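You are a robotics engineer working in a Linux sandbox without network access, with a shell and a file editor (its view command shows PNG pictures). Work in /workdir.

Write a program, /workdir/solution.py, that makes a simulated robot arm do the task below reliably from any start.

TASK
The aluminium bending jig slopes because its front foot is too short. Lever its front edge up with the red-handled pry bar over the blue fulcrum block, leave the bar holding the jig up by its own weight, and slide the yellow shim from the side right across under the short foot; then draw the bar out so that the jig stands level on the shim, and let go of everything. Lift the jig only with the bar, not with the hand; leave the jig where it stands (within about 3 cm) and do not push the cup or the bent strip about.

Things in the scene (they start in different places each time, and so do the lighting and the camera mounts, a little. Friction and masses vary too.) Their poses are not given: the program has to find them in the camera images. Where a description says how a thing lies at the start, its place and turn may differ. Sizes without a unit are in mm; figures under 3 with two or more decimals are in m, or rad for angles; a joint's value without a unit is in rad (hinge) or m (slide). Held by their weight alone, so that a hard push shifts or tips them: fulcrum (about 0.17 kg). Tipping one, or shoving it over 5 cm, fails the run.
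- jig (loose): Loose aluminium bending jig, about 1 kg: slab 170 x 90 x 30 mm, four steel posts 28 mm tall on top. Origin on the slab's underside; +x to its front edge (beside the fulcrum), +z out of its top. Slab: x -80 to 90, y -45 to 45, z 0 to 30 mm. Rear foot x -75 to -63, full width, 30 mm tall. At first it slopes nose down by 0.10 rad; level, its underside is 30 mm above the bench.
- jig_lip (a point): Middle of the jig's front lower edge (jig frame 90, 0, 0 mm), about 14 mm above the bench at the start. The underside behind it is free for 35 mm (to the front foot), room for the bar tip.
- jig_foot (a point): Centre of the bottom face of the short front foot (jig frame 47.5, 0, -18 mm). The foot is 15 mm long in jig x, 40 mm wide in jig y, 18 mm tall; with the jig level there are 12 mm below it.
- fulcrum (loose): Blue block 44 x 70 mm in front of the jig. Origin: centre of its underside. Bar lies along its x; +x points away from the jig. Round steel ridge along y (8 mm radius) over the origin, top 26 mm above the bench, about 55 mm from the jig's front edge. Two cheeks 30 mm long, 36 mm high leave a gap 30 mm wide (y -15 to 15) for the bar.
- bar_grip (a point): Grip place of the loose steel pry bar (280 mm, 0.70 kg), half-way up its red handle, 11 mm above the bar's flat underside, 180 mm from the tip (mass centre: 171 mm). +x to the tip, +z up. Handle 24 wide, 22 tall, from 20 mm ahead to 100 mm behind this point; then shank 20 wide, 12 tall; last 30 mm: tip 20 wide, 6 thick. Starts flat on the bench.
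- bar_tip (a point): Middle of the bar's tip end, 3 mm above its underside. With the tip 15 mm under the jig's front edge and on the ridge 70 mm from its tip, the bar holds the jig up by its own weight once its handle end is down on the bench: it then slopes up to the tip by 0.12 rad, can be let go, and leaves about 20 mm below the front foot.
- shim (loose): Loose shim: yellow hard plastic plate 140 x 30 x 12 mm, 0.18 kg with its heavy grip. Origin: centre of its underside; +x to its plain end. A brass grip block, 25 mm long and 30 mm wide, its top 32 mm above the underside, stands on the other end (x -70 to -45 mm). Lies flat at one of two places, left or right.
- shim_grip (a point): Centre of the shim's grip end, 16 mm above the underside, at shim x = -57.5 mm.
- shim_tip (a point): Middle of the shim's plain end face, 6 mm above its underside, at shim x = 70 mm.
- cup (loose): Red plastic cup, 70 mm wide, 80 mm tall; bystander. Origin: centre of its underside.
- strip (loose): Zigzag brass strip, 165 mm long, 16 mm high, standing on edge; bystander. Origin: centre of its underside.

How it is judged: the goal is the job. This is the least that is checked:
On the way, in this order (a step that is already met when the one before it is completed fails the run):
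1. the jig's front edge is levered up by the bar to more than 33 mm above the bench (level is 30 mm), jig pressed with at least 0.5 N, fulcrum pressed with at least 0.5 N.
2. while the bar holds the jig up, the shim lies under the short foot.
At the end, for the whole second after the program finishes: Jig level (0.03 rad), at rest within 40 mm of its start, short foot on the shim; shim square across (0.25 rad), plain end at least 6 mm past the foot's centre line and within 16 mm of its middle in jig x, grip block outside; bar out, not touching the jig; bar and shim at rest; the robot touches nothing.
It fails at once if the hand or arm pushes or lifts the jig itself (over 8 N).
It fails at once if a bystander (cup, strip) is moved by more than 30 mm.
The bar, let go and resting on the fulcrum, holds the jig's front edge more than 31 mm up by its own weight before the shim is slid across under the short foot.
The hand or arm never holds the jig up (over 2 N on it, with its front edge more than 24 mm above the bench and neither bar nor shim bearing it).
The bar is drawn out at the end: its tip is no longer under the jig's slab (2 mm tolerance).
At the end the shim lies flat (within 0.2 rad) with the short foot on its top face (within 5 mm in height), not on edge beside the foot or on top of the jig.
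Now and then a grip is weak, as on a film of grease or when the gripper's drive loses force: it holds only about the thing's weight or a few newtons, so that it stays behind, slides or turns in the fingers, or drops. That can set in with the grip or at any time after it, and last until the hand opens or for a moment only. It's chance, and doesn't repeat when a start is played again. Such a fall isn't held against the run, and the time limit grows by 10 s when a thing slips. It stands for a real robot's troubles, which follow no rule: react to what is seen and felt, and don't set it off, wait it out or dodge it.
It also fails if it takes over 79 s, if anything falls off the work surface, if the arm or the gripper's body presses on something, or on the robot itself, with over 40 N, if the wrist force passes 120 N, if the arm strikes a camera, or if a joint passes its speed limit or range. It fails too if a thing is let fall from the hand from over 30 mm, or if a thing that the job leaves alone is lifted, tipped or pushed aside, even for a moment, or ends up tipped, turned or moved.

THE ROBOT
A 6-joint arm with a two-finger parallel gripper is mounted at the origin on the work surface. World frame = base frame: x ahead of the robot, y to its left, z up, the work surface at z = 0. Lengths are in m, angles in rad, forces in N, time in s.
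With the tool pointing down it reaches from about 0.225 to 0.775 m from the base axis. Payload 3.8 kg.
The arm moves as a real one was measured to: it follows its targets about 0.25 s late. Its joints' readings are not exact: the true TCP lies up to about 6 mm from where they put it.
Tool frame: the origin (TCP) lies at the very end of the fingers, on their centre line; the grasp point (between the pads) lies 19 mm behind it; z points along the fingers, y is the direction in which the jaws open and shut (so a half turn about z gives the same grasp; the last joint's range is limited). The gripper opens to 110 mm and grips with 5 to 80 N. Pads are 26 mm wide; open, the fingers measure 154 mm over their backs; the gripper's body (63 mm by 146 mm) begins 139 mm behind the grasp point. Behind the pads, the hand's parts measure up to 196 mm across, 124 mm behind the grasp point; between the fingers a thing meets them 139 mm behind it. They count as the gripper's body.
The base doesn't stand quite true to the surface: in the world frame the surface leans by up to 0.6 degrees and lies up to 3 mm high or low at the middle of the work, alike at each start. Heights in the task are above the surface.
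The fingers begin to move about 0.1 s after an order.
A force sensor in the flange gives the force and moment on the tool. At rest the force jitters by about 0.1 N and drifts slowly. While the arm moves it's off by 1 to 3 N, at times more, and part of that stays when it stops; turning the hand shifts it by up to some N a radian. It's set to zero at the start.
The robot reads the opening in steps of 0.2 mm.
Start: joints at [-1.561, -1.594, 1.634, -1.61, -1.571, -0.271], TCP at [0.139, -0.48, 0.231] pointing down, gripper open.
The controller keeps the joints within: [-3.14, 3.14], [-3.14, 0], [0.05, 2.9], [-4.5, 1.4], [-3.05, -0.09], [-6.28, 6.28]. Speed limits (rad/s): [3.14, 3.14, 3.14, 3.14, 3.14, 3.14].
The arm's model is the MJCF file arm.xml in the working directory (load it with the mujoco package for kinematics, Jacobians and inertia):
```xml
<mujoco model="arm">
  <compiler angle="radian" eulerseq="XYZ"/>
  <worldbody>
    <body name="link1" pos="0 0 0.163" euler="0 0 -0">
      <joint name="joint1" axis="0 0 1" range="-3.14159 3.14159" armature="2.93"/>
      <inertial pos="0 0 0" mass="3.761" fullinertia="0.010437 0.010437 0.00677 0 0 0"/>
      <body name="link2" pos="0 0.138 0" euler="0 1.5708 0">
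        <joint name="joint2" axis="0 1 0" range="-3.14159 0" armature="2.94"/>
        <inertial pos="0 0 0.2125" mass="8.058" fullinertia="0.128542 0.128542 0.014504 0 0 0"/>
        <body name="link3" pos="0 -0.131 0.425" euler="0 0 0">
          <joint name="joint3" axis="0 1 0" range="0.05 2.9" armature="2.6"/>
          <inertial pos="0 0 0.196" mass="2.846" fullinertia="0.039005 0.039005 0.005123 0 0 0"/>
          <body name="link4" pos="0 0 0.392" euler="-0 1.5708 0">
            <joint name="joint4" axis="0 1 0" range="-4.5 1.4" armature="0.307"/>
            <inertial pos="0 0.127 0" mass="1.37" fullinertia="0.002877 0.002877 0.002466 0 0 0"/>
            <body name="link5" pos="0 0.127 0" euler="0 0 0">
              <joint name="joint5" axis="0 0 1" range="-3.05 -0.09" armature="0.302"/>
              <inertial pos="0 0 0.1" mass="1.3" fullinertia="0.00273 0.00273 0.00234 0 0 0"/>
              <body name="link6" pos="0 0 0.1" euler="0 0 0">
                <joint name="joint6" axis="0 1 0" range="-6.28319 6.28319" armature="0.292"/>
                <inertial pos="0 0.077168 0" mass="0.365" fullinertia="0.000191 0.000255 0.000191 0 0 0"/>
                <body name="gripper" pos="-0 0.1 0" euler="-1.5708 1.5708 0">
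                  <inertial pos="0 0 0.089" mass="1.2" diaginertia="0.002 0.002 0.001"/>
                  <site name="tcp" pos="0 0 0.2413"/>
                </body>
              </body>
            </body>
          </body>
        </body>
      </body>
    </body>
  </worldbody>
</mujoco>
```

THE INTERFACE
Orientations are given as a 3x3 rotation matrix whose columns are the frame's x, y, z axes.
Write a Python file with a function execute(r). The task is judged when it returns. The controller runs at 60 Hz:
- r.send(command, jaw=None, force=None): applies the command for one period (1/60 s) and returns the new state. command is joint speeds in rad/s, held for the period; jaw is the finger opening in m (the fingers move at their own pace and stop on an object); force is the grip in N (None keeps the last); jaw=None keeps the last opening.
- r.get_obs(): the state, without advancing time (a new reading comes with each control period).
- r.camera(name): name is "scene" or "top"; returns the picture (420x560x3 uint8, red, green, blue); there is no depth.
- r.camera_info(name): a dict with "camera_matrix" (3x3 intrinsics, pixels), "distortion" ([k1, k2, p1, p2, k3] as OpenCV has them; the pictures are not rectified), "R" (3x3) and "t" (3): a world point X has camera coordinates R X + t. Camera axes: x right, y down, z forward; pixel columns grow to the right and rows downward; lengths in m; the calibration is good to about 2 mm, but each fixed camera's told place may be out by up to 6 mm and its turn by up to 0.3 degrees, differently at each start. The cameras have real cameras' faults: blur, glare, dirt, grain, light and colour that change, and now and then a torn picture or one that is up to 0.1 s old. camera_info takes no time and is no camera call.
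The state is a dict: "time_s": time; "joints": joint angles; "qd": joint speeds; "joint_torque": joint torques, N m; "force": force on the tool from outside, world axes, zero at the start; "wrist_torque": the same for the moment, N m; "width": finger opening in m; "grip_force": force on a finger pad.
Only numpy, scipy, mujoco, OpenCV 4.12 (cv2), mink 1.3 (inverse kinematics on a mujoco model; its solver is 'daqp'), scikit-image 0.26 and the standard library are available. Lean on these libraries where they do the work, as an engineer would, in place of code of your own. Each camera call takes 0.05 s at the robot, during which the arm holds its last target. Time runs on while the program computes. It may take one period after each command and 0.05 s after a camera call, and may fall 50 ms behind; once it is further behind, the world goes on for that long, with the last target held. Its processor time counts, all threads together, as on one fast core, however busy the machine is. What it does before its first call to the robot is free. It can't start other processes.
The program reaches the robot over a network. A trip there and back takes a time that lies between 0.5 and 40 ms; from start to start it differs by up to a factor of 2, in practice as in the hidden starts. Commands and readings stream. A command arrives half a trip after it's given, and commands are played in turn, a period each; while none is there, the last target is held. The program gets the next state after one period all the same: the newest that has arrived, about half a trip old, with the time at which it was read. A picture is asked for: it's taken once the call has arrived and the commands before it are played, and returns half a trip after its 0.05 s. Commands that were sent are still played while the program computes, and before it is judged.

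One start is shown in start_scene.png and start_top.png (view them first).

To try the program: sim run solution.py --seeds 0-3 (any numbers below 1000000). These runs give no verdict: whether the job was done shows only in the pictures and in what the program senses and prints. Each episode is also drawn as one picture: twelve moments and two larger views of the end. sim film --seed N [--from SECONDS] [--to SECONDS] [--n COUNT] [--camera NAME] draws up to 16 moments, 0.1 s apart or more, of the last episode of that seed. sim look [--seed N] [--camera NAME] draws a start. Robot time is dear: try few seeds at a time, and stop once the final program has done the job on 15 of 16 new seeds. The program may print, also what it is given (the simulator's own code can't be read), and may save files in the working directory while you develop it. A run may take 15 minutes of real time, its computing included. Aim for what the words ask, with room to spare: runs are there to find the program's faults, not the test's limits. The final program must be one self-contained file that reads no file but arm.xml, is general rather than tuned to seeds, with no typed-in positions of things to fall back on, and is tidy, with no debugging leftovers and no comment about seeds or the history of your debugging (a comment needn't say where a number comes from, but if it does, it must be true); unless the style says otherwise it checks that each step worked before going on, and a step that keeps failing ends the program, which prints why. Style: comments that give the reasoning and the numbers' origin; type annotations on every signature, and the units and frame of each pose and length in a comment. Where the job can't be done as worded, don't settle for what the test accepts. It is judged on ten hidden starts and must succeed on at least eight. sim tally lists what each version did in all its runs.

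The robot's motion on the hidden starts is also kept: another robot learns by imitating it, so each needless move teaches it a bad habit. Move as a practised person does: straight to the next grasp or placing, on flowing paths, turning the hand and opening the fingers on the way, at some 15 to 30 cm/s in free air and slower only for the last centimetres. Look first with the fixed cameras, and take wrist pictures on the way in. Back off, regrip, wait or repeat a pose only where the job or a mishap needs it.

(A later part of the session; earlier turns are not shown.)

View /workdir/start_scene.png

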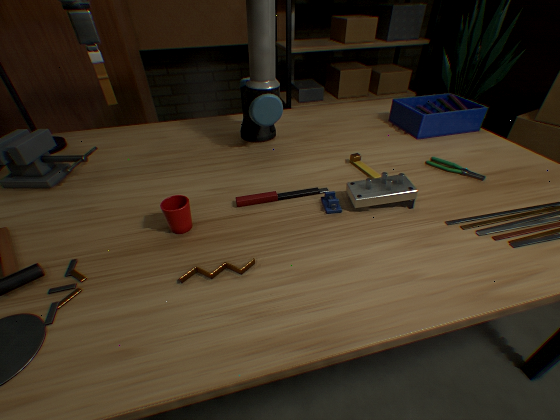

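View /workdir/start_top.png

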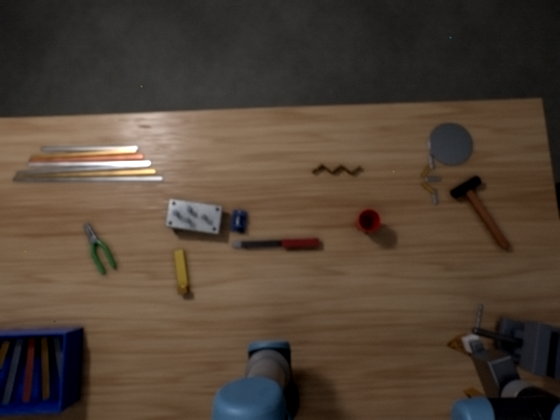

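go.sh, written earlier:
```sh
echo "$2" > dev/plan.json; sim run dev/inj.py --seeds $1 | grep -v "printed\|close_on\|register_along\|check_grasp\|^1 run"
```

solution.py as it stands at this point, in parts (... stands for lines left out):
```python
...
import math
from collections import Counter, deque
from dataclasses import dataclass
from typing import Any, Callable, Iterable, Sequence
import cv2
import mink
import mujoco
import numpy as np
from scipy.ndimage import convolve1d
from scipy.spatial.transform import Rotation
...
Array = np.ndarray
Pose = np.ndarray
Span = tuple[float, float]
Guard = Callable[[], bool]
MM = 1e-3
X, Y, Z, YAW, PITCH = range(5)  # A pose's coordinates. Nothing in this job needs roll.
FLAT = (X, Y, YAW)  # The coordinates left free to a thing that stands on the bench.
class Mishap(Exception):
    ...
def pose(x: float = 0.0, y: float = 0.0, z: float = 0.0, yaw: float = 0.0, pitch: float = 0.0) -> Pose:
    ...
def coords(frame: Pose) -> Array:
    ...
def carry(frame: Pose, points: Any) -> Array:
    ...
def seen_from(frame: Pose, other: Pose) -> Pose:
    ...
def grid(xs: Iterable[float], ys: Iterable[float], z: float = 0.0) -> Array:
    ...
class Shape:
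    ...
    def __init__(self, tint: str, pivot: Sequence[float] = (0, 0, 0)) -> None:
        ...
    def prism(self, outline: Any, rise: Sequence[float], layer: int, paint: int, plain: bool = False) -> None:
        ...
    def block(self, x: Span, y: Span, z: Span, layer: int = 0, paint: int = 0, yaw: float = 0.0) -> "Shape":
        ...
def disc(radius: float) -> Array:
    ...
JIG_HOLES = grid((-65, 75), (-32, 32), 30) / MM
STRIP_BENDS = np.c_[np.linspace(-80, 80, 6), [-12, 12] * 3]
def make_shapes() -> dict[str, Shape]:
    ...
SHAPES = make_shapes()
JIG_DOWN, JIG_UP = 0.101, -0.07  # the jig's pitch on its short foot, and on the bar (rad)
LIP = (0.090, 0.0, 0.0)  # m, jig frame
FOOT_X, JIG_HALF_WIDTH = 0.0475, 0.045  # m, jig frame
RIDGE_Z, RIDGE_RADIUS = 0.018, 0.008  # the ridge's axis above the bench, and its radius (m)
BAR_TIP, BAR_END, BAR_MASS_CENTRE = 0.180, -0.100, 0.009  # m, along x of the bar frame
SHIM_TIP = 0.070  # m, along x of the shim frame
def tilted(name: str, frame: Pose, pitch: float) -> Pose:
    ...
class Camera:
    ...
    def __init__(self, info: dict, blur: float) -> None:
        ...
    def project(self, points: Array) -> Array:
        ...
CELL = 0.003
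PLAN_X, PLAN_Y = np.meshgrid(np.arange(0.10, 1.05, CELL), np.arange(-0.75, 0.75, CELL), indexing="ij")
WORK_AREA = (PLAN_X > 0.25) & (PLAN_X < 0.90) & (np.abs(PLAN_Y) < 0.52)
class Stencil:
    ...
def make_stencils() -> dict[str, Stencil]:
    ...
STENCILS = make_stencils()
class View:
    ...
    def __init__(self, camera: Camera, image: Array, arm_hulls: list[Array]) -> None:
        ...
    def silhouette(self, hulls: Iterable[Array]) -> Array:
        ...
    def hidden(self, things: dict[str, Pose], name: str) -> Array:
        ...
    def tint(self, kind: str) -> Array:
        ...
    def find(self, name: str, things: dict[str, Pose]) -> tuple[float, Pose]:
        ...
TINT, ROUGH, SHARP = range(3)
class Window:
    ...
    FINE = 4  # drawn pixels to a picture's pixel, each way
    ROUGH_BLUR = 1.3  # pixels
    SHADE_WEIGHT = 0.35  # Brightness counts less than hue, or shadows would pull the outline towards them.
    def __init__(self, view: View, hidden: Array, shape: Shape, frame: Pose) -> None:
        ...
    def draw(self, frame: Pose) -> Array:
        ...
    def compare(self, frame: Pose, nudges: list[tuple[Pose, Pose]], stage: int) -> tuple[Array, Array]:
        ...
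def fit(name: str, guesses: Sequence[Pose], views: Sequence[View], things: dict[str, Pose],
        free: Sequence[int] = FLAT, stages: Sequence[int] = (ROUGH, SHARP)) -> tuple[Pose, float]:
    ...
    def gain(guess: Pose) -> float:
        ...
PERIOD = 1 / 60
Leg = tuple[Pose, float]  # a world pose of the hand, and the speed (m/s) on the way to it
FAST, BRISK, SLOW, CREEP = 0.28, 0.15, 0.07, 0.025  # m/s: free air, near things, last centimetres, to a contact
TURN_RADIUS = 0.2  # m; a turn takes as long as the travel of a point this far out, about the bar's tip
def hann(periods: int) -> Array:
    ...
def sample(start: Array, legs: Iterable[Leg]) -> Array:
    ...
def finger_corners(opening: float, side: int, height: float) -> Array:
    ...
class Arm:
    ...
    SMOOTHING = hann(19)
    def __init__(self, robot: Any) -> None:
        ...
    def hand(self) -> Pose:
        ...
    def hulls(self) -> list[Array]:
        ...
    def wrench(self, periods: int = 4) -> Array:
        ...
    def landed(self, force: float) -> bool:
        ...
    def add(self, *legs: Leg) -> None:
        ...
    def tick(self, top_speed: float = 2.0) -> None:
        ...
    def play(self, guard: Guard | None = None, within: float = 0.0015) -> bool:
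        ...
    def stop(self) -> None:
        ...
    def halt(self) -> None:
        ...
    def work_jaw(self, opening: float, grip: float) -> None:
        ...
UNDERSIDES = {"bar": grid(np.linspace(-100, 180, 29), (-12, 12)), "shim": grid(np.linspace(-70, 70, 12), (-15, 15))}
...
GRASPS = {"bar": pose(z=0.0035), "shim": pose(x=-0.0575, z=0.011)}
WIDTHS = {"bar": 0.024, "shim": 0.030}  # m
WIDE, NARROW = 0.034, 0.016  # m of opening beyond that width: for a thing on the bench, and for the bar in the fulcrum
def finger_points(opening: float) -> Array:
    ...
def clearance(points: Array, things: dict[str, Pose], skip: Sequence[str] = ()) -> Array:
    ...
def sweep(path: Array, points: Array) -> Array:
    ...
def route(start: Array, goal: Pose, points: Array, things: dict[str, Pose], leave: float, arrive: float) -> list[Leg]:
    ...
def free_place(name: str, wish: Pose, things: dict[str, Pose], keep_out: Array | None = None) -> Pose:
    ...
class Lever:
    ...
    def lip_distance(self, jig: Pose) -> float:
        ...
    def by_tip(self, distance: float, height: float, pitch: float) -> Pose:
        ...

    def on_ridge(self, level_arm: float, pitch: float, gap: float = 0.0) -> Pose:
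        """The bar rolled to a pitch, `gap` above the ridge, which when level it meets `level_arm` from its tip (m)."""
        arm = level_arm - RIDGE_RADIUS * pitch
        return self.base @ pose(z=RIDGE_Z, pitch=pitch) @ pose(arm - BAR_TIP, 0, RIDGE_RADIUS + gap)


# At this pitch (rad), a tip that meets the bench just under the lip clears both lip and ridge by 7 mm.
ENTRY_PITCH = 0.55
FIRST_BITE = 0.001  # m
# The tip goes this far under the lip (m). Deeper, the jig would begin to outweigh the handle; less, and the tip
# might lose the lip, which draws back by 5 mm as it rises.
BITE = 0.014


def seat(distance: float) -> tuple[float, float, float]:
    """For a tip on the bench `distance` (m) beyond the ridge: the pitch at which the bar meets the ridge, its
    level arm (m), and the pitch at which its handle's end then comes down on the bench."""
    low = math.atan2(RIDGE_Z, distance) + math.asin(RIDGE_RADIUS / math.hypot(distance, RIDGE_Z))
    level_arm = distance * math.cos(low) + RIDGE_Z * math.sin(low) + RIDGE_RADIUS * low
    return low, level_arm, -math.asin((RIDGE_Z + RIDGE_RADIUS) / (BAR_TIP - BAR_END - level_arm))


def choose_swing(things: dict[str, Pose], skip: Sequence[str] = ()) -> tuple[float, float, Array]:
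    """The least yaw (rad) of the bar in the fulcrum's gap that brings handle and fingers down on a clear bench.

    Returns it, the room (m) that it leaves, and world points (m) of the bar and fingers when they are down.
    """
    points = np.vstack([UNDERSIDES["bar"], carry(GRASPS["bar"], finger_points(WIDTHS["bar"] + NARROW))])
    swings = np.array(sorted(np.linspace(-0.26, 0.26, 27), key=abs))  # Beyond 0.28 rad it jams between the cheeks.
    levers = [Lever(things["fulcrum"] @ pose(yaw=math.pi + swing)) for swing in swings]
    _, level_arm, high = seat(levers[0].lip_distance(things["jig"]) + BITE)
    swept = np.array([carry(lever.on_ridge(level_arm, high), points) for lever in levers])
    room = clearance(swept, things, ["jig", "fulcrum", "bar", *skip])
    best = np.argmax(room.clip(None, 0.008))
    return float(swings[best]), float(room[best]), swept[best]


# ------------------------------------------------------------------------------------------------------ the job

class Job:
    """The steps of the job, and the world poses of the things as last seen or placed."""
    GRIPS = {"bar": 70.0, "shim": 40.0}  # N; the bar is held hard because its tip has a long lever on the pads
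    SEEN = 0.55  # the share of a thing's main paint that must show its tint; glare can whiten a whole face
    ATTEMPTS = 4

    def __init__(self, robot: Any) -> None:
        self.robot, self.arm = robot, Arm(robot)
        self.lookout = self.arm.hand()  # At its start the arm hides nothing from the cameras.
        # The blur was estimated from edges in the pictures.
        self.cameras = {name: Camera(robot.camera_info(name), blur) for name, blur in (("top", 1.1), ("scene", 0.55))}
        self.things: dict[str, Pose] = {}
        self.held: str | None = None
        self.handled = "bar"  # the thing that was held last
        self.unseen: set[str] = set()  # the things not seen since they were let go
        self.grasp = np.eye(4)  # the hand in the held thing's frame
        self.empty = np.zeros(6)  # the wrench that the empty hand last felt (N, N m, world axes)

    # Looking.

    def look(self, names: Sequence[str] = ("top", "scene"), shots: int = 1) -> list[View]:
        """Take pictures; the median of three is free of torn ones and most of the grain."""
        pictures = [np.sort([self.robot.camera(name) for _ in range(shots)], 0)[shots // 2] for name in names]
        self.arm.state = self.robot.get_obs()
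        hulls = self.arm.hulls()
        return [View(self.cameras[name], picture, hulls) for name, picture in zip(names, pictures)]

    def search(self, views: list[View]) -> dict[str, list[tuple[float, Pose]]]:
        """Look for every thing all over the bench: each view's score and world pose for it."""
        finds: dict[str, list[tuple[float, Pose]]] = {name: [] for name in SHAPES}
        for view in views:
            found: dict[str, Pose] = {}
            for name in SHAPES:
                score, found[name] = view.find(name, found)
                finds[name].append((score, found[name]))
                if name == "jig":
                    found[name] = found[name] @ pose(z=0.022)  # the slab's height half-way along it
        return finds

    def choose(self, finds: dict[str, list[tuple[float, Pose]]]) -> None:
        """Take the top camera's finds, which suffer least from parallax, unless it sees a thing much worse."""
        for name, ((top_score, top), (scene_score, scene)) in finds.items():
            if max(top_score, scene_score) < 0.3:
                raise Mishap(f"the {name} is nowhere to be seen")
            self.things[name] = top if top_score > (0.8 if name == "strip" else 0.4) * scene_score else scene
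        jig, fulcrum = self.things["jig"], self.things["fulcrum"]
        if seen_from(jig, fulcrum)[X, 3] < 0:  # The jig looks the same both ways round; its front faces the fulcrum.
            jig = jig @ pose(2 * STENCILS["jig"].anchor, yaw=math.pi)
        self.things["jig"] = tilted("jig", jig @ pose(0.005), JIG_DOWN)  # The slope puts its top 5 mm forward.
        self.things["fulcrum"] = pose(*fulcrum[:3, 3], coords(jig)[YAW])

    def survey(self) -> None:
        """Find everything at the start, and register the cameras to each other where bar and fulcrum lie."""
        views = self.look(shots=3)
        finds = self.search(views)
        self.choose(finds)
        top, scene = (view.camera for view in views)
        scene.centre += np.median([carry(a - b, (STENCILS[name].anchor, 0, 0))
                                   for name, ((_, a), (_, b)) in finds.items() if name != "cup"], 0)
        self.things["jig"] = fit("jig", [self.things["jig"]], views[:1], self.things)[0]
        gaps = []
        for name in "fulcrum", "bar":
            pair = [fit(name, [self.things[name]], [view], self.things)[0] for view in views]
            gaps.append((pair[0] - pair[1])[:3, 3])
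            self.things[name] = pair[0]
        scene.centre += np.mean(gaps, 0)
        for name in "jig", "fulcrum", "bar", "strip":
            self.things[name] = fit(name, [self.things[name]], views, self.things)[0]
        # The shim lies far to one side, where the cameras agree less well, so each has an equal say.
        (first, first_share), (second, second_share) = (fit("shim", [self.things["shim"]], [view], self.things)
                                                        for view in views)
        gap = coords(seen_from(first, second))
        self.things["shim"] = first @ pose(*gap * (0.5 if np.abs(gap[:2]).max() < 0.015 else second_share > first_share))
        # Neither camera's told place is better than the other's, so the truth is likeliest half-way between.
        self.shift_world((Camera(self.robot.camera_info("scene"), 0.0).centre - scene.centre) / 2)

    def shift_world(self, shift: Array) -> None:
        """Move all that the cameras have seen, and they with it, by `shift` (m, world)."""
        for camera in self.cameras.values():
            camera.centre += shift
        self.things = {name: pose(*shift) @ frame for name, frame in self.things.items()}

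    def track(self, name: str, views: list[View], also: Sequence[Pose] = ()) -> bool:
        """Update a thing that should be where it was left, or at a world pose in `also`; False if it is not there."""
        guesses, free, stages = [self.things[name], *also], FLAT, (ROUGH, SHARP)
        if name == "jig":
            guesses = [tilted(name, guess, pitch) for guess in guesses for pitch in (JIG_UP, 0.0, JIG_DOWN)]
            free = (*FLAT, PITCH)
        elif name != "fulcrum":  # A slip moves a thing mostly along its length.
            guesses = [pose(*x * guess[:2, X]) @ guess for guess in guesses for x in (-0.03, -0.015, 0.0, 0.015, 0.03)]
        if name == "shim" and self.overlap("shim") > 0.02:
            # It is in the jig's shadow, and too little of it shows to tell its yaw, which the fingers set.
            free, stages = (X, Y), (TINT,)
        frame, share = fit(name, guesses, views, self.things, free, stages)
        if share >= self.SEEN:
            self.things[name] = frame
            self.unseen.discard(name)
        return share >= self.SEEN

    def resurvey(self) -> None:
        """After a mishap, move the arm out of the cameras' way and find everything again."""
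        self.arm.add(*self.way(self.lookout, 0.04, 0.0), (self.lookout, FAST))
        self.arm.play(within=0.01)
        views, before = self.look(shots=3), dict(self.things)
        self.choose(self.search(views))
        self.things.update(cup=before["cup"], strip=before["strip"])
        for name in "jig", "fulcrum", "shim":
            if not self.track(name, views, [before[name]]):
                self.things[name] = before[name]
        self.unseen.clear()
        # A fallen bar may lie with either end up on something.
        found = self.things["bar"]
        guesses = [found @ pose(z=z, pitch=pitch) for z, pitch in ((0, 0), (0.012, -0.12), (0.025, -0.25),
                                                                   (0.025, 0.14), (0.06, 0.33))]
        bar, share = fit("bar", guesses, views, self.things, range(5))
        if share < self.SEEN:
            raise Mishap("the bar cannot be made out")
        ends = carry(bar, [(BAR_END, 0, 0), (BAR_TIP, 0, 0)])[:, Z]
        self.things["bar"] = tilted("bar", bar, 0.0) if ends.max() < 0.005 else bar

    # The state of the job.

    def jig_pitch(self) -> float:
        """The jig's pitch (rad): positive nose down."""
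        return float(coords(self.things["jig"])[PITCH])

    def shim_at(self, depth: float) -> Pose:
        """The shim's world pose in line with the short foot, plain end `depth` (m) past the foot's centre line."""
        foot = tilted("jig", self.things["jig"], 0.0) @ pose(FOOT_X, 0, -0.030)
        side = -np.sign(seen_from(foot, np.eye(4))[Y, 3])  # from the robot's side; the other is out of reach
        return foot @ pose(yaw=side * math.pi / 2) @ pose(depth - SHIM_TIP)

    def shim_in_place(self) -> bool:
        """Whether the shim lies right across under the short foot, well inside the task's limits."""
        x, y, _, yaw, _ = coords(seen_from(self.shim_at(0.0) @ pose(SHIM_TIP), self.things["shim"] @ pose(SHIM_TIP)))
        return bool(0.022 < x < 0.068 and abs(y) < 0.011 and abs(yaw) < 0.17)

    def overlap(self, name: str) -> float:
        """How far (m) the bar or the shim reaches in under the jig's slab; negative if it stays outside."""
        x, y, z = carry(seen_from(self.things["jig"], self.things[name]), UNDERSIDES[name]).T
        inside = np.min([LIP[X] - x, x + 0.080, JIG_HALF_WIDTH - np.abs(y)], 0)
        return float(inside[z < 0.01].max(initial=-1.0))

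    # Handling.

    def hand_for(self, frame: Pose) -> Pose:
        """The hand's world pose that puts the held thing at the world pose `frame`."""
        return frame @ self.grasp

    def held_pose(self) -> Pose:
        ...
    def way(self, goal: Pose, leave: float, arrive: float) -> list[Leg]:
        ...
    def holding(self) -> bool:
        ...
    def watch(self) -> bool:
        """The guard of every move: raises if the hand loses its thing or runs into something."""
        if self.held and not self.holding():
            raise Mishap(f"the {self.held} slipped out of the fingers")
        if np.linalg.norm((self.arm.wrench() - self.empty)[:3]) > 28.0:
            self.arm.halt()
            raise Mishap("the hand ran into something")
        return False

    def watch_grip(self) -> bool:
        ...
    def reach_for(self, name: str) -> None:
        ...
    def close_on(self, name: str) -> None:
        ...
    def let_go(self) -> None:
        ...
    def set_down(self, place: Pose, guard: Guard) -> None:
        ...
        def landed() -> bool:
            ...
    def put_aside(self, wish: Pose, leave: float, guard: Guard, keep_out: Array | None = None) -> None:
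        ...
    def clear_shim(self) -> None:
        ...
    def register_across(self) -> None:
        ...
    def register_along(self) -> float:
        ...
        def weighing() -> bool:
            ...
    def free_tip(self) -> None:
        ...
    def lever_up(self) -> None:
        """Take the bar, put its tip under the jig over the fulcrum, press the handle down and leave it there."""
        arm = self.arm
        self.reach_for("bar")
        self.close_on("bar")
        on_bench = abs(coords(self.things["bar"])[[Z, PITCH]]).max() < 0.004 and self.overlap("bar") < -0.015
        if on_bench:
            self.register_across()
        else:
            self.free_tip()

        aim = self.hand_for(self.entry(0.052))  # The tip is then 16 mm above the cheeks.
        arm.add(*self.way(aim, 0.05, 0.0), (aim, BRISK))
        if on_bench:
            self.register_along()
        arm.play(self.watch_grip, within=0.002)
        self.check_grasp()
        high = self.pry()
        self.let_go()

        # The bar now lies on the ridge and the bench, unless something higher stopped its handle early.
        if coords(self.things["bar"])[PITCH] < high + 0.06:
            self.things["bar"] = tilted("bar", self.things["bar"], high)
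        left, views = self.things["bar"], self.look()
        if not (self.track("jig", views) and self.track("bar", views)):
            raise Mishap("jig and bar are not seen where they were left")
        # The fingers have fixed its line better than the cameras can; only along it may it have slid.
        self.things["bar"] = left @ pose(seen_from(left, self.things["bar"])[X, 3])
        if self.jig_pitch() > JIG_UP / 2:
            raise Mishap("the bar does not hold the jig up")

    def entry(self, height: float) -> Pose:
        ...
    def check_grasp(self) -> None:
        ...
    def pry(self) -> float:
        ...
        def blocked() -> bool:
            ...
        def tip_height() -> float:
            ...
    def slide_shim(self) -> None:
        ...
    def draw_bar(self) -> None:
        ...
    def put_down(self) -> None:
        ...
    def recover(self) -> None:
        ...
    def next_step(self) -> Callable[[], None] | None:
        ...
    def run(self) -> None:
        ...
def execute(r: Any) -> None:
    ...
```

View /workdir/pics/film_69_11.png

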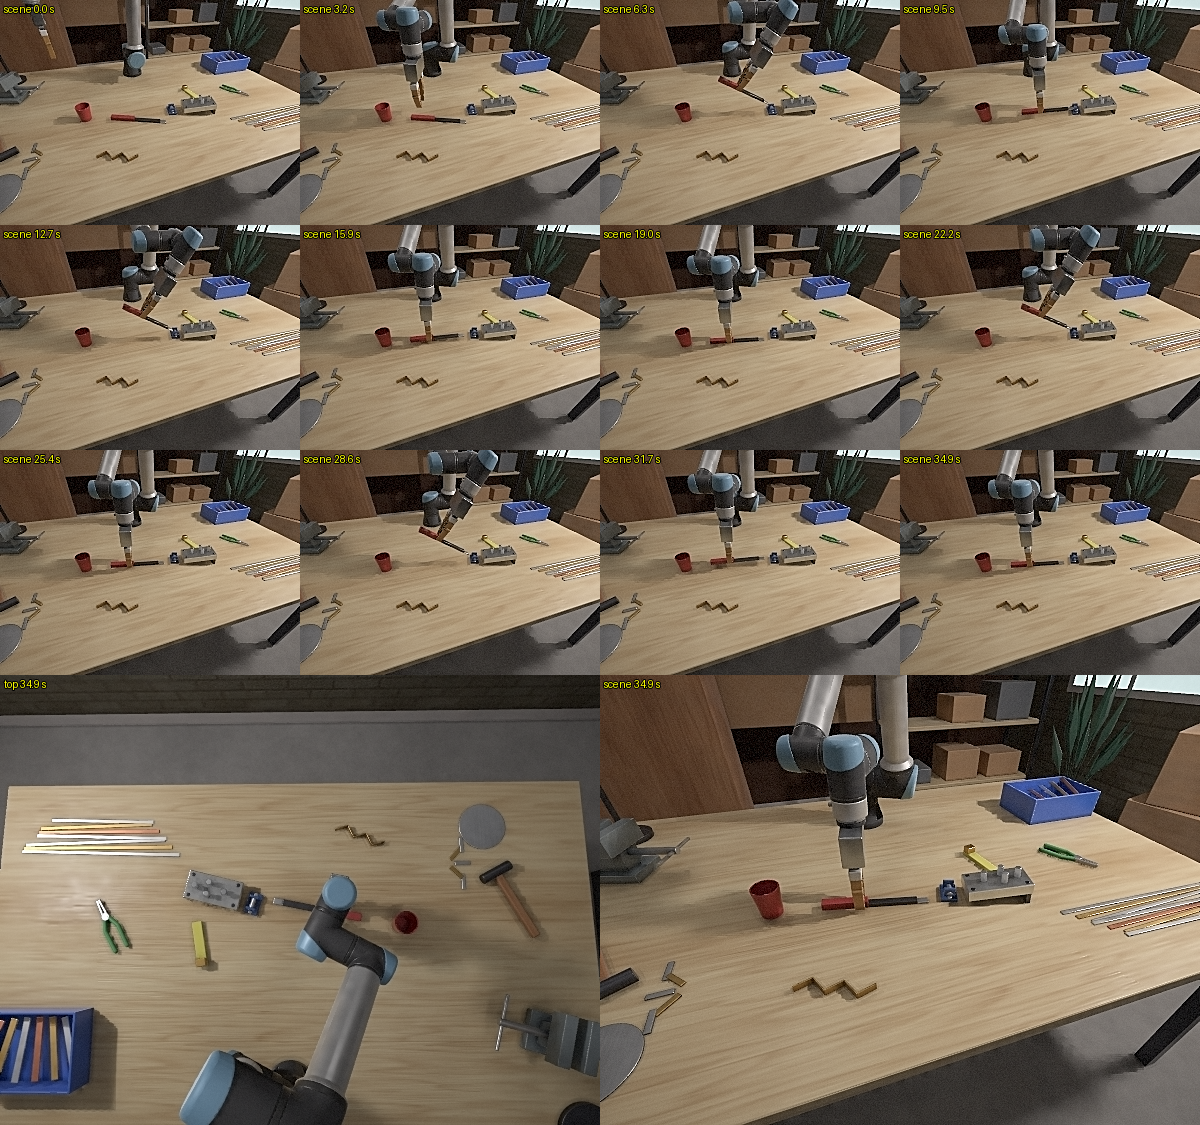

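```bash
cd /workdir && sed -n 1000,1170p solution.py; cat dev/run.py dev/inj.py dev/go.sh
```

```bash
cd /workdir && sim tally; ls dev data | head -120
```

```text
        self.let_go()

        # The bar now lies on the ridge and the bench, unless something higher stopped its handle early.
        if coords(self.things["bar"])[PITCH] < high + 0.06:
            self.things["bar"] = tilted("bar", self.things["bar"], high)
        left, views = self.things["bar"], self.look()
        if not (self.track("jig", views) and self.track("bar", views)):
            raise Mishap("jig and bar are not seen where they were left")
        # The fingers have fixed its line better than the cameras can; only along it may it have slid.
        self.things["bar"] = left @ pose(seen_from(left, self.things["bar"])[X, 3])
        if self.jig_pitch() > JIG_UP / 2:
            raise Mishap("the bar does not hold the jig up")

    def entry(self, height: float) -> Pose:
        """The bar's world pose on its way in along its own length, with the tip at a height (m) above the bench."""
        lever = Lever(self.things["fulcrum"] @ pose(yaw=math.pi))
        distance = lever.lip_distance(self.things["jig"]) + FIRST_BITE - height / math.tan(ENTRY_PITCH)
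        return lever.by_tip(distance, height, ENTRY_PITCH)

    def check_grasp(self) -> None:
        """See that the bar has not slid or turned in the fingers, and take up the arm's error at this place."""
        expected = self.held_pose()
        seen, share = fit("bar", [expected], self.look(["scene"]), self.things, (Y, Z, PITCH))
        x, _, z, _, pitch = coords(seen_from(expected, seen))
        if share < self.SEEN or abs(x) > 0.009 or abs(z) > 0.0055 or abs(pitch) > 0.04:
            raise Mishap("the bar has moved in the fingers")
        # The slanting camera cannot tell lower from nearer, so what it says of the height counts only half.
        self.grasp = np.linalg.inv(pose(x, 0, z / 2, 0, pitch / 2)) @ self.grasp

    def pry(self) -> float:
        """In one move: feed the bar through the gap to the bench, slide the tip in, and roll it over the ridge.

        The bar twists in the pads under a few N at its tip or on the ridge, which takes up the last millimetres of
        error. Returns the pitch (rad) at which it comes to rest.
        """
        arm = self.arm
        square = Lever(self.things["fulcrum"] @ pose(yaw=math.pi))
        swing = choose_swing(self.things)[0]
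        lever = Lever(square.base @ pose(yaw=swing))
        near, far = square.lip_distance(self.things["jig"]) + FIRST_BITE, lever.lip_distance(self.things["jig"]) + BITE
        low, level_arm, high = seat(far)
        path = [(self.entry(0.042), SLOW), (self.entry(0.010), 0.08), (self.entry(0.0), 0.05)]
        for step in np.linspace(0, 1, 6)[1:]:  # Any swing is made here, while the tip bears no load.
            swung = Lever(square.base @ pose(yaw=swing * step))
            path.append((swung.by_tip(near + (far - near) * step, 0.0005, ENTRY_PITCH + (low - ENTRY_PITCH) * step), 0.06))
        path += [(lever.on_ridge(level_arm, pitch), 0.06) for pitch in np.linspace(low, high + 0.025, 11)[1:]]
        path.append((lever.on_ridge(level_arm, high - 0.06), 0.016))
        arm.add(*((self.hand_for(bar), speed) for bar, speed in path))

        free = arm.wrench(8)

        def blocked() -> bool:
            change = arm.wrench(3) - free
            return bool(change[Z] > 3.5 or np.linalg.norm(change[3:]) > 0.4)

        def tip_height() -> float:
            return float(carry(self.held_pose(), (BAR_TIP, 0, 0))[Z])

        arm.play(lambda: self.watch() or blocked() or tip_height() < 0.007)
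        if tip_height() >= 0.007:
            arm.halt()
            arm.add((self.hand_for(self.entry(0.052)), SLOW))
            arm.play(self.watch)
            raise Mishap("the bar did not pass between the cheeks and under the lip")
        arm.play(lambda: self.watch() or coords(self.held_pose())[PITCH] < high + 0.09)
        arm.play(lambda: self.watch() or arm.landed(3.0))
        arm.halt()
        return high

    def slide_shim(self) -> None:
        """Take the shim and slide it in under the short foot until it sticks out on the far side."""
        arm = self.arm
        self.reach_for("shim")
        self.close_on("shim")
        # It goes in half-way up the 8 mm of play under the foot, and ends 15 mm beyond the foot's far side.
        before, home = (pose(z=0.0035) @ self.shim_at(depth) for depth in (-0.075, 0.035))
        if self.overlap("shim") < -0.01:
            arm.add(*self.way(self.hand_for(before), 0.02, 0.012), (self.hand_for(before), BRISK))
        arm.add((self.hand_for(home), 0.1))
        self.set_down(self.shim_at(0.035), self.watch_grip)

    def draw_bar(self) -> None:
        """Check the shim, let the jig down on it, and lay the bar on the bench."""
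        self.reach_for("bar")
        if "shim" in self.unseen and not self.track("shim", self.look()):
            raise Mishap("the shim is not seen where it was left")
        if not self.shim_in_place():
            raise Mishap("the shim is not right under the foot")
        self.close_on("bar")
        self.free_tip()
        self.put_aside(self.things["bar"] @ pose(-0.11), 0.0, self.watch_grip)
        if not self.track("jig", self.look()):
            raise Mishap("the jig is not seen where it was left")

    def put_down(self) -> None:
        """After a mishap, get what is in the hand onto the bench by the shortest way."""
        name, frame = self.held, self.held_pose()
        below = tilted(name, frame, 0.0)
        if clearance(carry(below, UNDERSIDES[name])[None], self.things, [name])[0] > 0.003:
            self.arm.add((self.hand_for(pose(z=min(frame[Z, 3], 0.004)) @ below), SLOW))
            self.set_down(below, self.watch)
        elif frame[Z, 3] > 0.035:  # Lower than that, the bar simply sinks back onto what it lay on.
            self.things[name] = frame
            if name == "bar":
                self.free_tip()
            self.put_aside(below, 0.01, self.watch)

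    def recover(self) -> None:
        """Empty the hand and find out how things now lie: from here if they are as expected, else from afar."""
        name = self.handled
        rest = self.things[name]
        self.arm.stop()
        try:
            if self.holding():
                self.put_down()
        except Mishap as mishap:
            print(f"While putting it down, {mishap}.")
            self.arm.stop()
        if self.held:
            self.let_go()
            self.things[name] = tilted(name, self.things[name], 0.0)
        self.arm.play()
        views = self.look()
        if not (self.track("jig", views) and self.track(name, views, [rest])):
            self.resurvey()

    def next_step(self) -> Callable[[], None] | None:
        """The step that the things' poses call for; None once the job is done."""
        bar_under = self.overlap("bar") > -0.008
        if bar_under and self.jig_pitch() < JIG_UP / 2:
            return self.draw_bar if self.shim_in_place() else self.slide_shim
        if self.shim_in_place() and self.jig_pitch() < JIG_DOWN / 2:
            room = clearance(carry(self.things["bar"], UNDERSIDES["bar"])[None], {"jig": self.things["jig"]})[0]
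            return self.draw_bar if bar_under or room < 0.008 else None
        if choose_swing(self.things)[1] < min(0.008, choose_swing(self.things, ["shim"])[1]):
            return self.clear_shim
        return self.lever_up

    def run(self) -> None:
        """Do the job; raises a Mishap if a step keeps failing."""
        self.survey()
        attempts: Counter[str] = Counter()
        while (step := self.next_step()) is not None:
            attempts[step.__name__] += 1
            if attempts[step.__name__] > self.ATTEMPTS:
                raise Mishap(f"{step.__name__} failed {self.ATTEMPTS} times")
            try:
                step()
            except Mishap as mishap:
                print(f"At {self.arm.state['time_s']:.1f} s, in {step.__name__}: {mishap}.")
                self.recover()
        if self.arm.end[Z] < 0.05:
            self.arm.add((pose(z=0.07) @ pose(*self.arm.end), BRISK))
            self.arm.play(within=0.005)


def execute(r: Any) -> None:
    """Do the job with the robot `r`, and print how it ended."""
    job = Job(r)
    try:
        job.run()
        print(f"Done: the jig stands on the shim, pitched by {job.jig_pitch():.3f} rad.")
    except Mishap as mishap:
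        print(f"Gave up: {mishap}.")
import sys;sys.path.insert(0,'dev');sys.path.insert(0,'.')
import numpy as np, time, traceback
import solution as S
from rec import Rec
np.set_printoptions(suppress=True,precision=1,linewidth=200)
def fmt(T): return str(S.coords(T)*1e3)
def instrument(r):
    f0=S.fit
    def fit(name,guesses,views,things,free=S.FLAT,stages=(1,2)):
        t=time.process_time(); o=f0(name,guesses,views,things,free,stages)
        r.notes.append(('fit',len(r.log),len(r.pics),name,guesses,dict(things),list(free),[(v.camera.centre.copy(),v.camera.blur) for v in views],o))
        if len(r.log): print('    fit',name,len(views),'d',fmt(S.seen_from(guesses[len(guesses)//2],o[0])),'pitch %.3f share %.2f cpu %.2f'%(S.coords(o[0])[4],o[1],time.process_time()-t))
        return o
    S.fit=fit
    def wrap(n,post=None):
        m=getattr(S.Job,n)
        def w(self,*a,**k):
            t0=r.last['time_s']; r.notes.append(('step',len(r.log),n)); g=self.grasp.copy()
            o=m(self,*a,**k)
            print('%5.1f-%5.1f %s'%(t0,r.get_obs()['time_s'],n),post(self,a,o,g) if post else ''); return o
        w.__name__=n; setattr(S.Job,n,w)
    for n in 'resurvey'.split(): wrap(n)
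    wrap('pry',lambda s,a,o,g:'high %.3f end %s w %.4f'%(o,fmt(s.held_pose()),s.arm.state['width']))
    wrap('check_grasp',lambda s,a,o,g:s.arm.state['width'])
    wrap('close_on',lambda s,a,o,g:(s.arm.state['width'],fmt(s.grasp)))
    wrap('register_along',lambda s,a,o,g:(o,fmt(s.grasp)))
    wrap('let_go',lambda s,a,o,g:fmt(s.things[s.handled]))
def execute(r):
    r=Rec(r); instrument(r)
    try: S.execute(r)
    except Exception: print(traceback.format_exc())
    finally: r.save('r')
import sys;sys.path.insert(0,'dev');sys.path.insert(0,'.')
import numpy as np, traceback, json, hashlib
import solution as S, run
from rec import Rec
class Inj(Rec):
    plan=[]; active=None; closes=0; prev=None; t0=0
    def send(s,c,jaw=None,force=None):
        t=s.last['time_s']
        if jaw==0 and s.prev!=0: s.closes+=1; s.t0=t
        if jaw!=0: s.active=None
        s.prev=jaw
        for p in list(s.plan):
            if p[0]==s.closes and jaw==0 and t-s.t0>=p[1]: s.plan.remove(p); s.active=(p[2],t+p[3]); print('   >>> inject',p,'at %.1f'%t)
        mode=s.active[0] if s.active and t<s.active[1] else None; f=force; w=s.last['width']
        if mode=='drop': jaw=.036
        elif mode: force=5.
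        o=dict(super().send(c,jaw,force))
        if s.active and s.active[0] in('drop','grease'): o['grip_force']=f
        return o
def execute(r):
    r=Inj(r); run.instrument(r); r.plan=json.load(open('dev/plan.json'))
    try: S.execute(r)
    except Exception: print(traceback.format_exc())
    finally: r.save('r')
echo "$2" > dev/plan.json; sim run dev/inj.py --seeds $1 | grep -v "printed\|close_on\|register_along\|check_grasp\|^1 run"
```

```text
version 1, dev/grab.py: 2 runs, on seeds 0-1; peak wrist force 0 N, highest fall 0 mm, largest shift of a thing to be left alone 0 mm
version 2, dev/grab.py: 14 runs, on seeds 2-15; peak wrist force 0 N, highest fall 0 mm, largest shift of a thing to be left alone 0 mm
version 3, dev/exp1.py: 1 runs, on seeds 3; peak wrist force 24 N, highest fall 0 mm, largest shift of a thing to be left alone 0 mm
version 4, dev/grab.py: 32 runs, on seeds 16-47; peak wrist force 0 N, highest fall 0 mm, largest shift of a thing to be left alone 0 mm
version 5, dev/run.py: 8 runs, on seeds 0-4,35; peak wrist force 17 N, highest fall 0 mm, largest shift of a thing to be left alone 30 mm
version 6, dev/exp2.py: 1 runs, on seeds 8; peak wrist force 25 N, highest fall 0 mm, largest shift of a thing to be left alone 0 mm
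version 7, dev/exp2.py: 4 runs, on seeds 6-7,12-13; peak wrist force 6 N, highest fall 0 mm, largest shift of a thing to be left alone 0 mm
version 8, dev/run.py: 5 runs, on seeds 5-9; peak wrist force 15 N, highest fall 0 mm, largest shift of a thing to be left alone 16 mm
version 9, dev/inj.py: 2 runs, on seeds 10-11; peak wrist force 37 N, highest fall 69 mm, largest shift of a thing to be left alone 16 mm
The program as it stands hasn't run.
data:
e1_bf264b.pkl
r_3666d0.pkl
r_45a200.pkl
r_520dab.pkl
r_5c0038.pkl
r_5fbd32.pkl
r_69f322.pkl
r_708482.pkl
r_7a47e9.pkl
r_9c64a5.pkl
r_bf264b.pkl
r_cd37e1.pkl
r_ce89c4.pkl
r_d77c31.pkl
s0.pkl
s1.pkl
s10.pkl
s11.pkl
s12.pkl
s13.pkl
s14.pkl
s15.pkl
s16.pkl
s17.pkl
s18.pkl
s19.pkl
s2.pkl
s20.pkl
s21.pkl
s22.pkl
s23.pkl
s24.pkl
s25.pkl
s26.pkl
s27.pkl
s28.pkl
s29.pkl
s3.pkl
s30.pkl
s31.pkl
s32.pkl
s33.pkl
s34.pkl
s35.pkl
s36.pkl
s37.pkl
s38.pkl
s39.pkl
s4.pkl
s40.pkl
s41.pkl
s42.pkl
s43.pkl
s44.pkl
s45.pkl
s46.pkl
s47.pkl
s5.pkl
s6.pkl
s7.pkl
s8.pkl
s9.pkl

dev:
a1.py
a2.py
a3.py
a4.py
a5.py
a6.py
a7.py
exp1.py
exp2.py
go.sh
grab.py
inj.py
off.py
pics.py
pl.py
plan.json
rec.py
rp.py
run.py
t1.py
t2.py
t3.py
t4.py
t5.py
t6.py
vis.py
```

```bash
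cd /workdir && cat dev/rp.py dev/pics.py dev/rec.py dev/a2.py; export OMP_NUM_THREADS=1 OPENBLAS_NUM_THREADS=1; python dev/rp.py 708482 6.5 13
```

```text
import sys;sys.path.insert(0,"dev");sys.path.insert(0,".")
import pickle,numpy as np,cv2,time
import solution as S
from solution import *
np.set_printoptions(suppress=True,precision=1,linewidth=200)
class Fake:
    def __init__(s,o): s.o=o
    def get_obs(s): return s.o
def fits(tag):
    d=pickle.load(open(f'data/{tag}.pkl' if '_' in tag else f'data/r_{tag}.pkl','rb')); arm=Arm(Fake(d['log'][0][3]))
    for n in d['notes']:
        if n[0]!='fit' or n[1]==0: continue
        _,k,np_,name,guesses,things,free,cams,out=n; views=[]
        for c,bl in cams:
            cn='top' if bl>1 else 'scene'; P=[p for p in d['pics'][:np_] if p[0]==cn and p[1]==d['pics'][np_-1][1]][-3:]
            cam=Camera(d['info'][cn],bl); cam.centre=c; arm.state=P[-1][2]
            views.append(View(cam,np.sort([p[3] for p in P],0)[len(P)//2] if len(P)==3 else P[-1][3],arm.hulls()))
        yield P[-1][2]['time_s'],name,guesses,views,things,free,out
def tile(v,name,things,poses,k=5,W=120,H=70,tint=False):
    c=v.camera.project(carry(poses[0],SHAPES[name].corners)); c=(c.min(0)+c.max(0))/2; o=(c-[W/2,H/2]).astype(int).clip(0,[560-W,420-H])
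    im=v.image.copy() if not tint else cv2.cvtColor((v.tint(SHAPES[name].tint)*255).astype(np.uint8),cv2.COLOR_GRAY2RGB); m=v.hidden(things,name)>0; im[m]=im[m]*.6+[0,30,60]
    im=cv2.resize(im[o[1]:o[1]+H,o[0]:o[0]+W],None,fx=k,fy=k,interpolation=cv2.INTER_CUBIC)
    for F,col in zip(poses,[(0,255,0),(255,0,255)]):
        for _,_,cs,_ in SHAPES[name].solids: cv2.polylines(im,[cv2.convexHull((((v.camera.project(carry(F,SHAPES[name].corners[cs]))-o+.5)*k-.5)*16).astype(np.int32))],True,col,1,cv2.LINE_AA,4)
    return im
def sheet(ims,n=3):
    while len(ims)%n: ims.append(ims[0]*0)
    cv2.imwrite('pics/z.png',np.vstack([np.hstack(ims[i:i+n]) for i in range(0,len(ims),n)])[...,::-1])
if __name__=='__main__':
    ims=[]
    for t,name,g,views,things,free,out in fits(sys.argv[1]):
        if not float(sys.argv[2])<=t<=float(sys.argv[3]): continue
        g=g[2:3] if name=="fulcrum" and len(g)>2 else g; o=fit(name,g,views,things,free); print(round(t,1),name,coords(seen_from(g[len(g)//2],o[0]))*1e3,round(o[1],2))
        for v in views: ims.append(tile(v,name,things,[o[0],g[len(g)//2]]))
        if name=='shim':
            for v in views: ims.append(tile(v,name,things,[o[0],g[len(g)//2]],tint=True))
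    sheet(ims)
import sys,pickle,cv2,numpy as np
d=pickle.load(open(f'data/r_{sys.argv[1]}.pkl','rb')); a,b=int(sys.argv[2]),int(sys.argv[3])
ims=[]
for i,(n,k,o,im) in list(enumerate(d['pics']))[a:b]:
    c=im[130:280,150:380] if n=='top' else im[140:290,200:430]
    c=cv2.resize(c,None,fx=2.6,fy=2.6,interpolation=cv2.INTER_CUBIC); cv2.putText(c,'%d %.1f'%(i,o['time_s']),(5,20),0,.7,(255,255,255),2); ims.append(c)
while len(ims)%3: ims.append(ims[0]*0)
cv2.imwrite('pics/z.png',np.vstack([np.hstack(ims[i:i+3]) for i in range(0,len(ims),3)])[...,::-1])
import numpy as np, pickle, hashlib
class Rec:
    def __init__(s,r):
        s.r=r; s.log=[]; s.pics=[]; s.notes=[]; s.info={c:r.camera_info(c) for c in('scene','top')}; s.last=r.get_obs()
    def send(s,c,jaw=None,force=None):
        o=s.r.send(c,jaw=jaw,force=force); s.log.append((np.array(c),jaw,force,o)); s.last=o; return o
    def get_obs(s): return s.r.get_obs()
    def camera(s,n):
        im=s.r.camera(n); s.pics.append((n,len(s.log),s.r.get_obs(),im)); return im
    def camera_info(s,n): return s.r.camera_info(n)
    def save(s,tag):
        n=hashlib.md5(np.array(s.info['top']['t']).tobytes()).hexdigest()[:6]
        pickle.dump(dict(log=s.log,pics=s.pics,info=s.info,notes=s.notes),open(f'data/{tag}_{n}.pkl','wb')); print('saved',f'{tag}_{n}')
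import sys;sys.path.insert(0,'dev');sys.path.insert(0,'.')
from pl import plot; import pickle, numpy as np, mujoco
import solution as S
model=mujoco.MjModel.from_xml_path('arm.xml'); data=mujoco.MjData(model)
def fk(q):
    data.qpos[:]=q; mujoco.mj_kinematics(model,data); T=np.eye(4); T[:3,:3]=data.site_xmat[0].reshape(3,3); T[:3,3]=data.site_xpos[0]; return S.coords(T@np.diag([1.,-1,-1,1]))
d=pickle.load(open(f'data/r_{sys.argv[1]}.pkl','rb')); L=d['log']
g=lambda k:np.array([l[3][k] for l in L]); t=g('time_s'); q=g('joints'); qc=q[0]+np.cumsum([l[0] for l in L],0)/60
P=np.array([fk(x) for x in q]); Pc=np.array([fk(x) for x in qc])
a,b=(float(sys.argv[2]),float(sys.argv[3])) if len(sys.argv)>2 else (0,99); m=(t>=a)&(t<=b)
sp=np.linalg.norm(np.gradient(P[:,:3],axis=0),axis=1)/np.maximum(np.gradient(t),1/60)
plot(t[m],[('z mm',np.c_[P[m,2],Pc[m,2]].clip(-1,.14)*1e3),('pitch',np.c_[P[m,4],Pc[m,4]]),('speed',sp[m]),('F',g('force')[m]),('M',g('wrist_torque')[m]),('w',g('width')[m]),('grip',g('grip_force')[m])])
8.0 jig [ 4.2  2.2 -5.1 19.1 73.5] 1.0
8.0 bar [ 69.6  70.8  -0.  252.2  -0. ] 1.0
10.2 bar [ 0.2  6.9  0.   0.  -0. ] 1.0
11.9 bar [  2.7   0.4   1.5   0.1 -21.1] 0.97
```

View /workdir/pics/z.png

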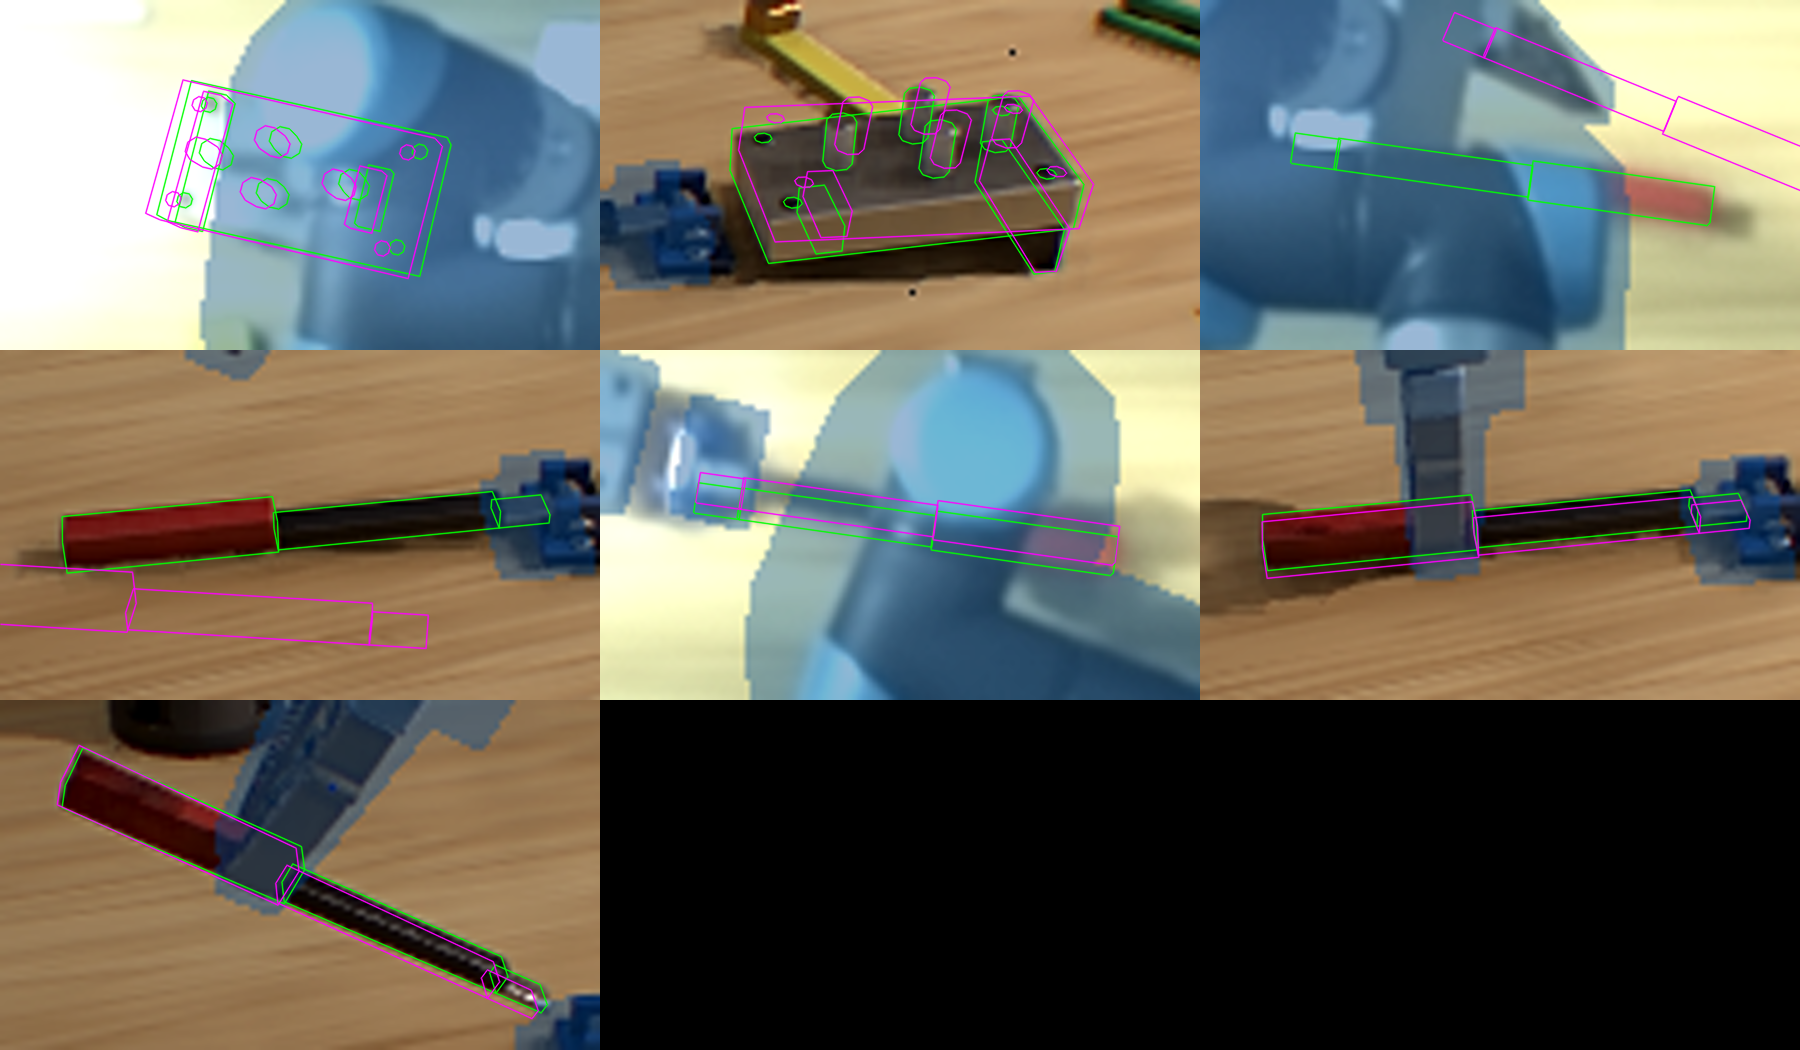

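```bash
cd /workdir && cp solution.py dev/sol_v1.py && python - <<'E'
s=open('solution.py').read()
def rep(a,b):
    global s
    assert s.count(a)==1,(s.count(a),a)
    s=s.replace(a,b)
rep('''# At this pitch (rad), a tip that meets the bench just under the lip clears both lip and ridge by 7 mm.
ENTRY_PITCH = 0.55
FIRST_BITE = 0.001  # m
''','''# On its way in, the bar passes this far above the ridge and meets the bench this far under the lip (m). That shares
# out the room about equally, for its 6 mm tip then passes 6 mm below the lip.
ENTRY_GAP, FIRST_BITE = 0.006, 0.001
''')
rep('''def seat(distance: float) -> tuple[float, float, float]:
    """For a tip on the bench `distance` (m) beyond the ridge: the pitch at which the bar meets the ridge, its
    level arm (m), and the pitch at which its handle's end then comes down on the bench."""
    low = math.atan2(RIDGE_Z, distance) + math.asin(RIDGE_RADIUS / math.hypot(distance, RIDGE_Z))
''','''def pitch_over_ridge(distance: float, gap: float) -> float:
    """The pitch (rad) of a bar `gap` above the ridge, with its tip on the bench `distance` beyond it (m)."""
    return math.atan2(RIDGE_Z, distance) + math.asin((RIDGE_RADIUS + gap) / math.hypot(distance, RIDGE_Z))


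def seat(distance: float) -> tuple[float, float, float]:
    """For a tip on the bench `distance` (m) beyond the ridge: the pitch (rad) at which the bar meets the ridge,
    its level arm (m), and the pitch at which its handle's end then comes down on the bench."""
    low = pitch_over_ridge(distance, 0.0)
''')
rep('''        distance = lever.lip_distance(self.things["jig"]) + FIRST_BITE - height / math.tan(ENTRY_PITCH)
        return lever.by_tip(distance, height, ENTRY_PITCH)
''','''        distance = lever.lip_distance(self.things["jig"]) + FIRST_BITE
        pitch = pitch_over_ridge(distance, ENTRY_GAP)
        return lever.by_tip(distance - height / math.tan(pitch), height, pitch)
''')
rep('''        low, level_arm, high = seat(far)
        path = [''','''        steep, (low, level_arm, high) = pitch_over_ridge(near, ENTRY_GAP), seat(far)
        path = [''')
rep('''0.0005, ENTRY_PITCH + (low - ENTRY_PITCH) * step), 0.06))''','''0.0005, steep + (low - steep) * step), 0.06))''')
rep('''    # Handling.
''','''    def room(self, name: str, frame: Pose) -> float:
        """How far (m) the bar's or the shim's underside, at the world pose `frame`, is from all other things."""
        return float(clearance(carry(frame, UNDERSIDES[name])[None], self.things, [name])[0])

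    def lies_free(self, name: str) -> bool:
        """Whether the bar or the shim lies flat on the bench. Near another thing, it might be leaning on that."""
        frame = self.things[name]
        return bool(np.abs(coords(frame)[[Z, PITCH]]).max() < 0.004) and self.room(name, frame) > 0.008

    # Handling.
''')
rep('''        if np.linalg.norm((self.arm.wrench() - self.empty)[:3]) > 28.0:
            self.arm.halt()
''','''        force = (self.arm.wrench() - self.empty)[:3]
        if np.linalg.norm(force) > 28.0:  # Weight, levering and the sensor's errors came to 17 N at most.
            self.arm.halt()
            self.arm.add((pose(*0.003 * force / np.linalg.norm(force)) @ pose(*self.arm.end), CREEP))  # Give way.
            self.arm.play()
''')
rep('''        on_bench = abs(coords(self.things["bar"])[[Z, PITCH]]).max() < 0.004 and self.overlap("bar") < -0.015
''','''        on_bench = self.lies_free("bar") and self.overlap("bar") < -0.015
''')
rep('''        if clearance(carry(below, UNDERSIDES[name])[None], self.things, [name])[0] > 0.003:
''','''        if self.room(name, below) > 0.003:
''')
rep('''        if not (self.track("jig", views) and self.track(name, views, [rest])):
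            self.resurvey()
''','''        seen = self.track("jig", views) and self.track("fulcrum", views) and self.track(name, views, [rest])
        # From here one camera may be blind, and the other alone cannot tell how a fallen thing leans.
        stayed = np.abs(coords(seen_from(rest, self.things[name]))[[X, Y, PITCH]]).max() < 0.02
        if not (seen and (stayed or self.lies_free(name))):
            self.resurvey()
''')
open('solution.py','w').write(s)
E
cat dev/off.py
```

```text
import sys;sys.path.insert(0,'.')
import pickle,time,numpy as np,cv2
import solution as S
from solution import *
from multiprocessing import Pool
class Fake:
    def __init__(s,d): s.d=d; s.n={'top':0,'scene':0}
    def get_obs(s): return s.d['obs']
    def camera_info(s,n): return s.d['info'][n]
    def camera(s,n): s.n[n]+=1; return s.d[n][(s.n[n]-1)%3]
def one(s):
    d=pickle.load(open(f'data/s{s}.pkl','rb')); j=Job(Fake(d)); t0=time.process_time()
    sh=[]; f0=S.fit
    def f(*a,**k):
        o=f0(*a,**k); sh.append(round(o[1],2)); return o
    c0=j.choose; sc=[]
    def ch(fi): sc.append(' '.join('%s %.2f %.2f %3.0f'%(n[:3],a[0],b[0],1e3*np.linalg.norm((a[1]-b[1])[:2,3])) for n,(a,b) in fi.items())); c0(fi)
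    j.choose=ch; S.fit=f; j.survey(); S.fit=f0; t=time.process_time()-t0; T=j.things
    L=Lever(T['fulcrum']@pose(yaw=np.pi)); sw=choose_swing(T); sw2=choose_swing(T,['shim'])
    txt='%2d t=%.2f D=%.1f lat=%5.1f dyaw=%5.2f swing %5.2f room %5.1f | %5.2f %5.1f %s'%(s,t,L.lip_distance(T['jig'])*1e3,seen_from(T['jig'],T['fulcrum'])[1,3]*1e3,coords(seen_from(T['jig'],T['fulcrum']))[3],sw[0],sw[1]*1e3,sw2[0],sw2[1]*1e3,j.next_step().__name__)+str(sh[-2:])+sc[0]
    k=2; im=cv2.resize(d['top'][0],None,fx=k,fy=k,interpolation=cv2.INTER_CUBIC); c=j.cameras['top']
    for n,F in T.items():
        for _,_,cs,_ in SHAPES[n].solids: cv2.polylines(im,[cv2.convexHull((((c.project(carry(F,SHAPES[n].corners[cs]))+.5)*k-.5)*16).astype(np.int32))],True,(0,255,0),1,cv2.LINE_AA,4)
    for p in (c.project(sw[2][sw[2][:,2]<.04])+.5)*k: cv2.circle(im,tuple(p.astype(int).tolist()),1,(255,0,255),-1)
    im=im[250:580,270:870].copy(); cv2.putText(im,str(s),(5,20),0,.7,(255,255,255),2)
    return txt,im,T
if __name__=='__main__':
    with Pool(4) as p: o=p.map(one,range(48))
    for t in o: print(t[0])
    pickle.dump([t[2] for t in o],open('/tmp/things.pkl','wb'))
    for h in range(4): cv2.imwrite(f'pics/o{h}.png',np.vstack([np.hstack([t[1] for t in o[h*12+i*3:h*12+i*3+3]]) for i in range(4)])[...,::-1])
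```

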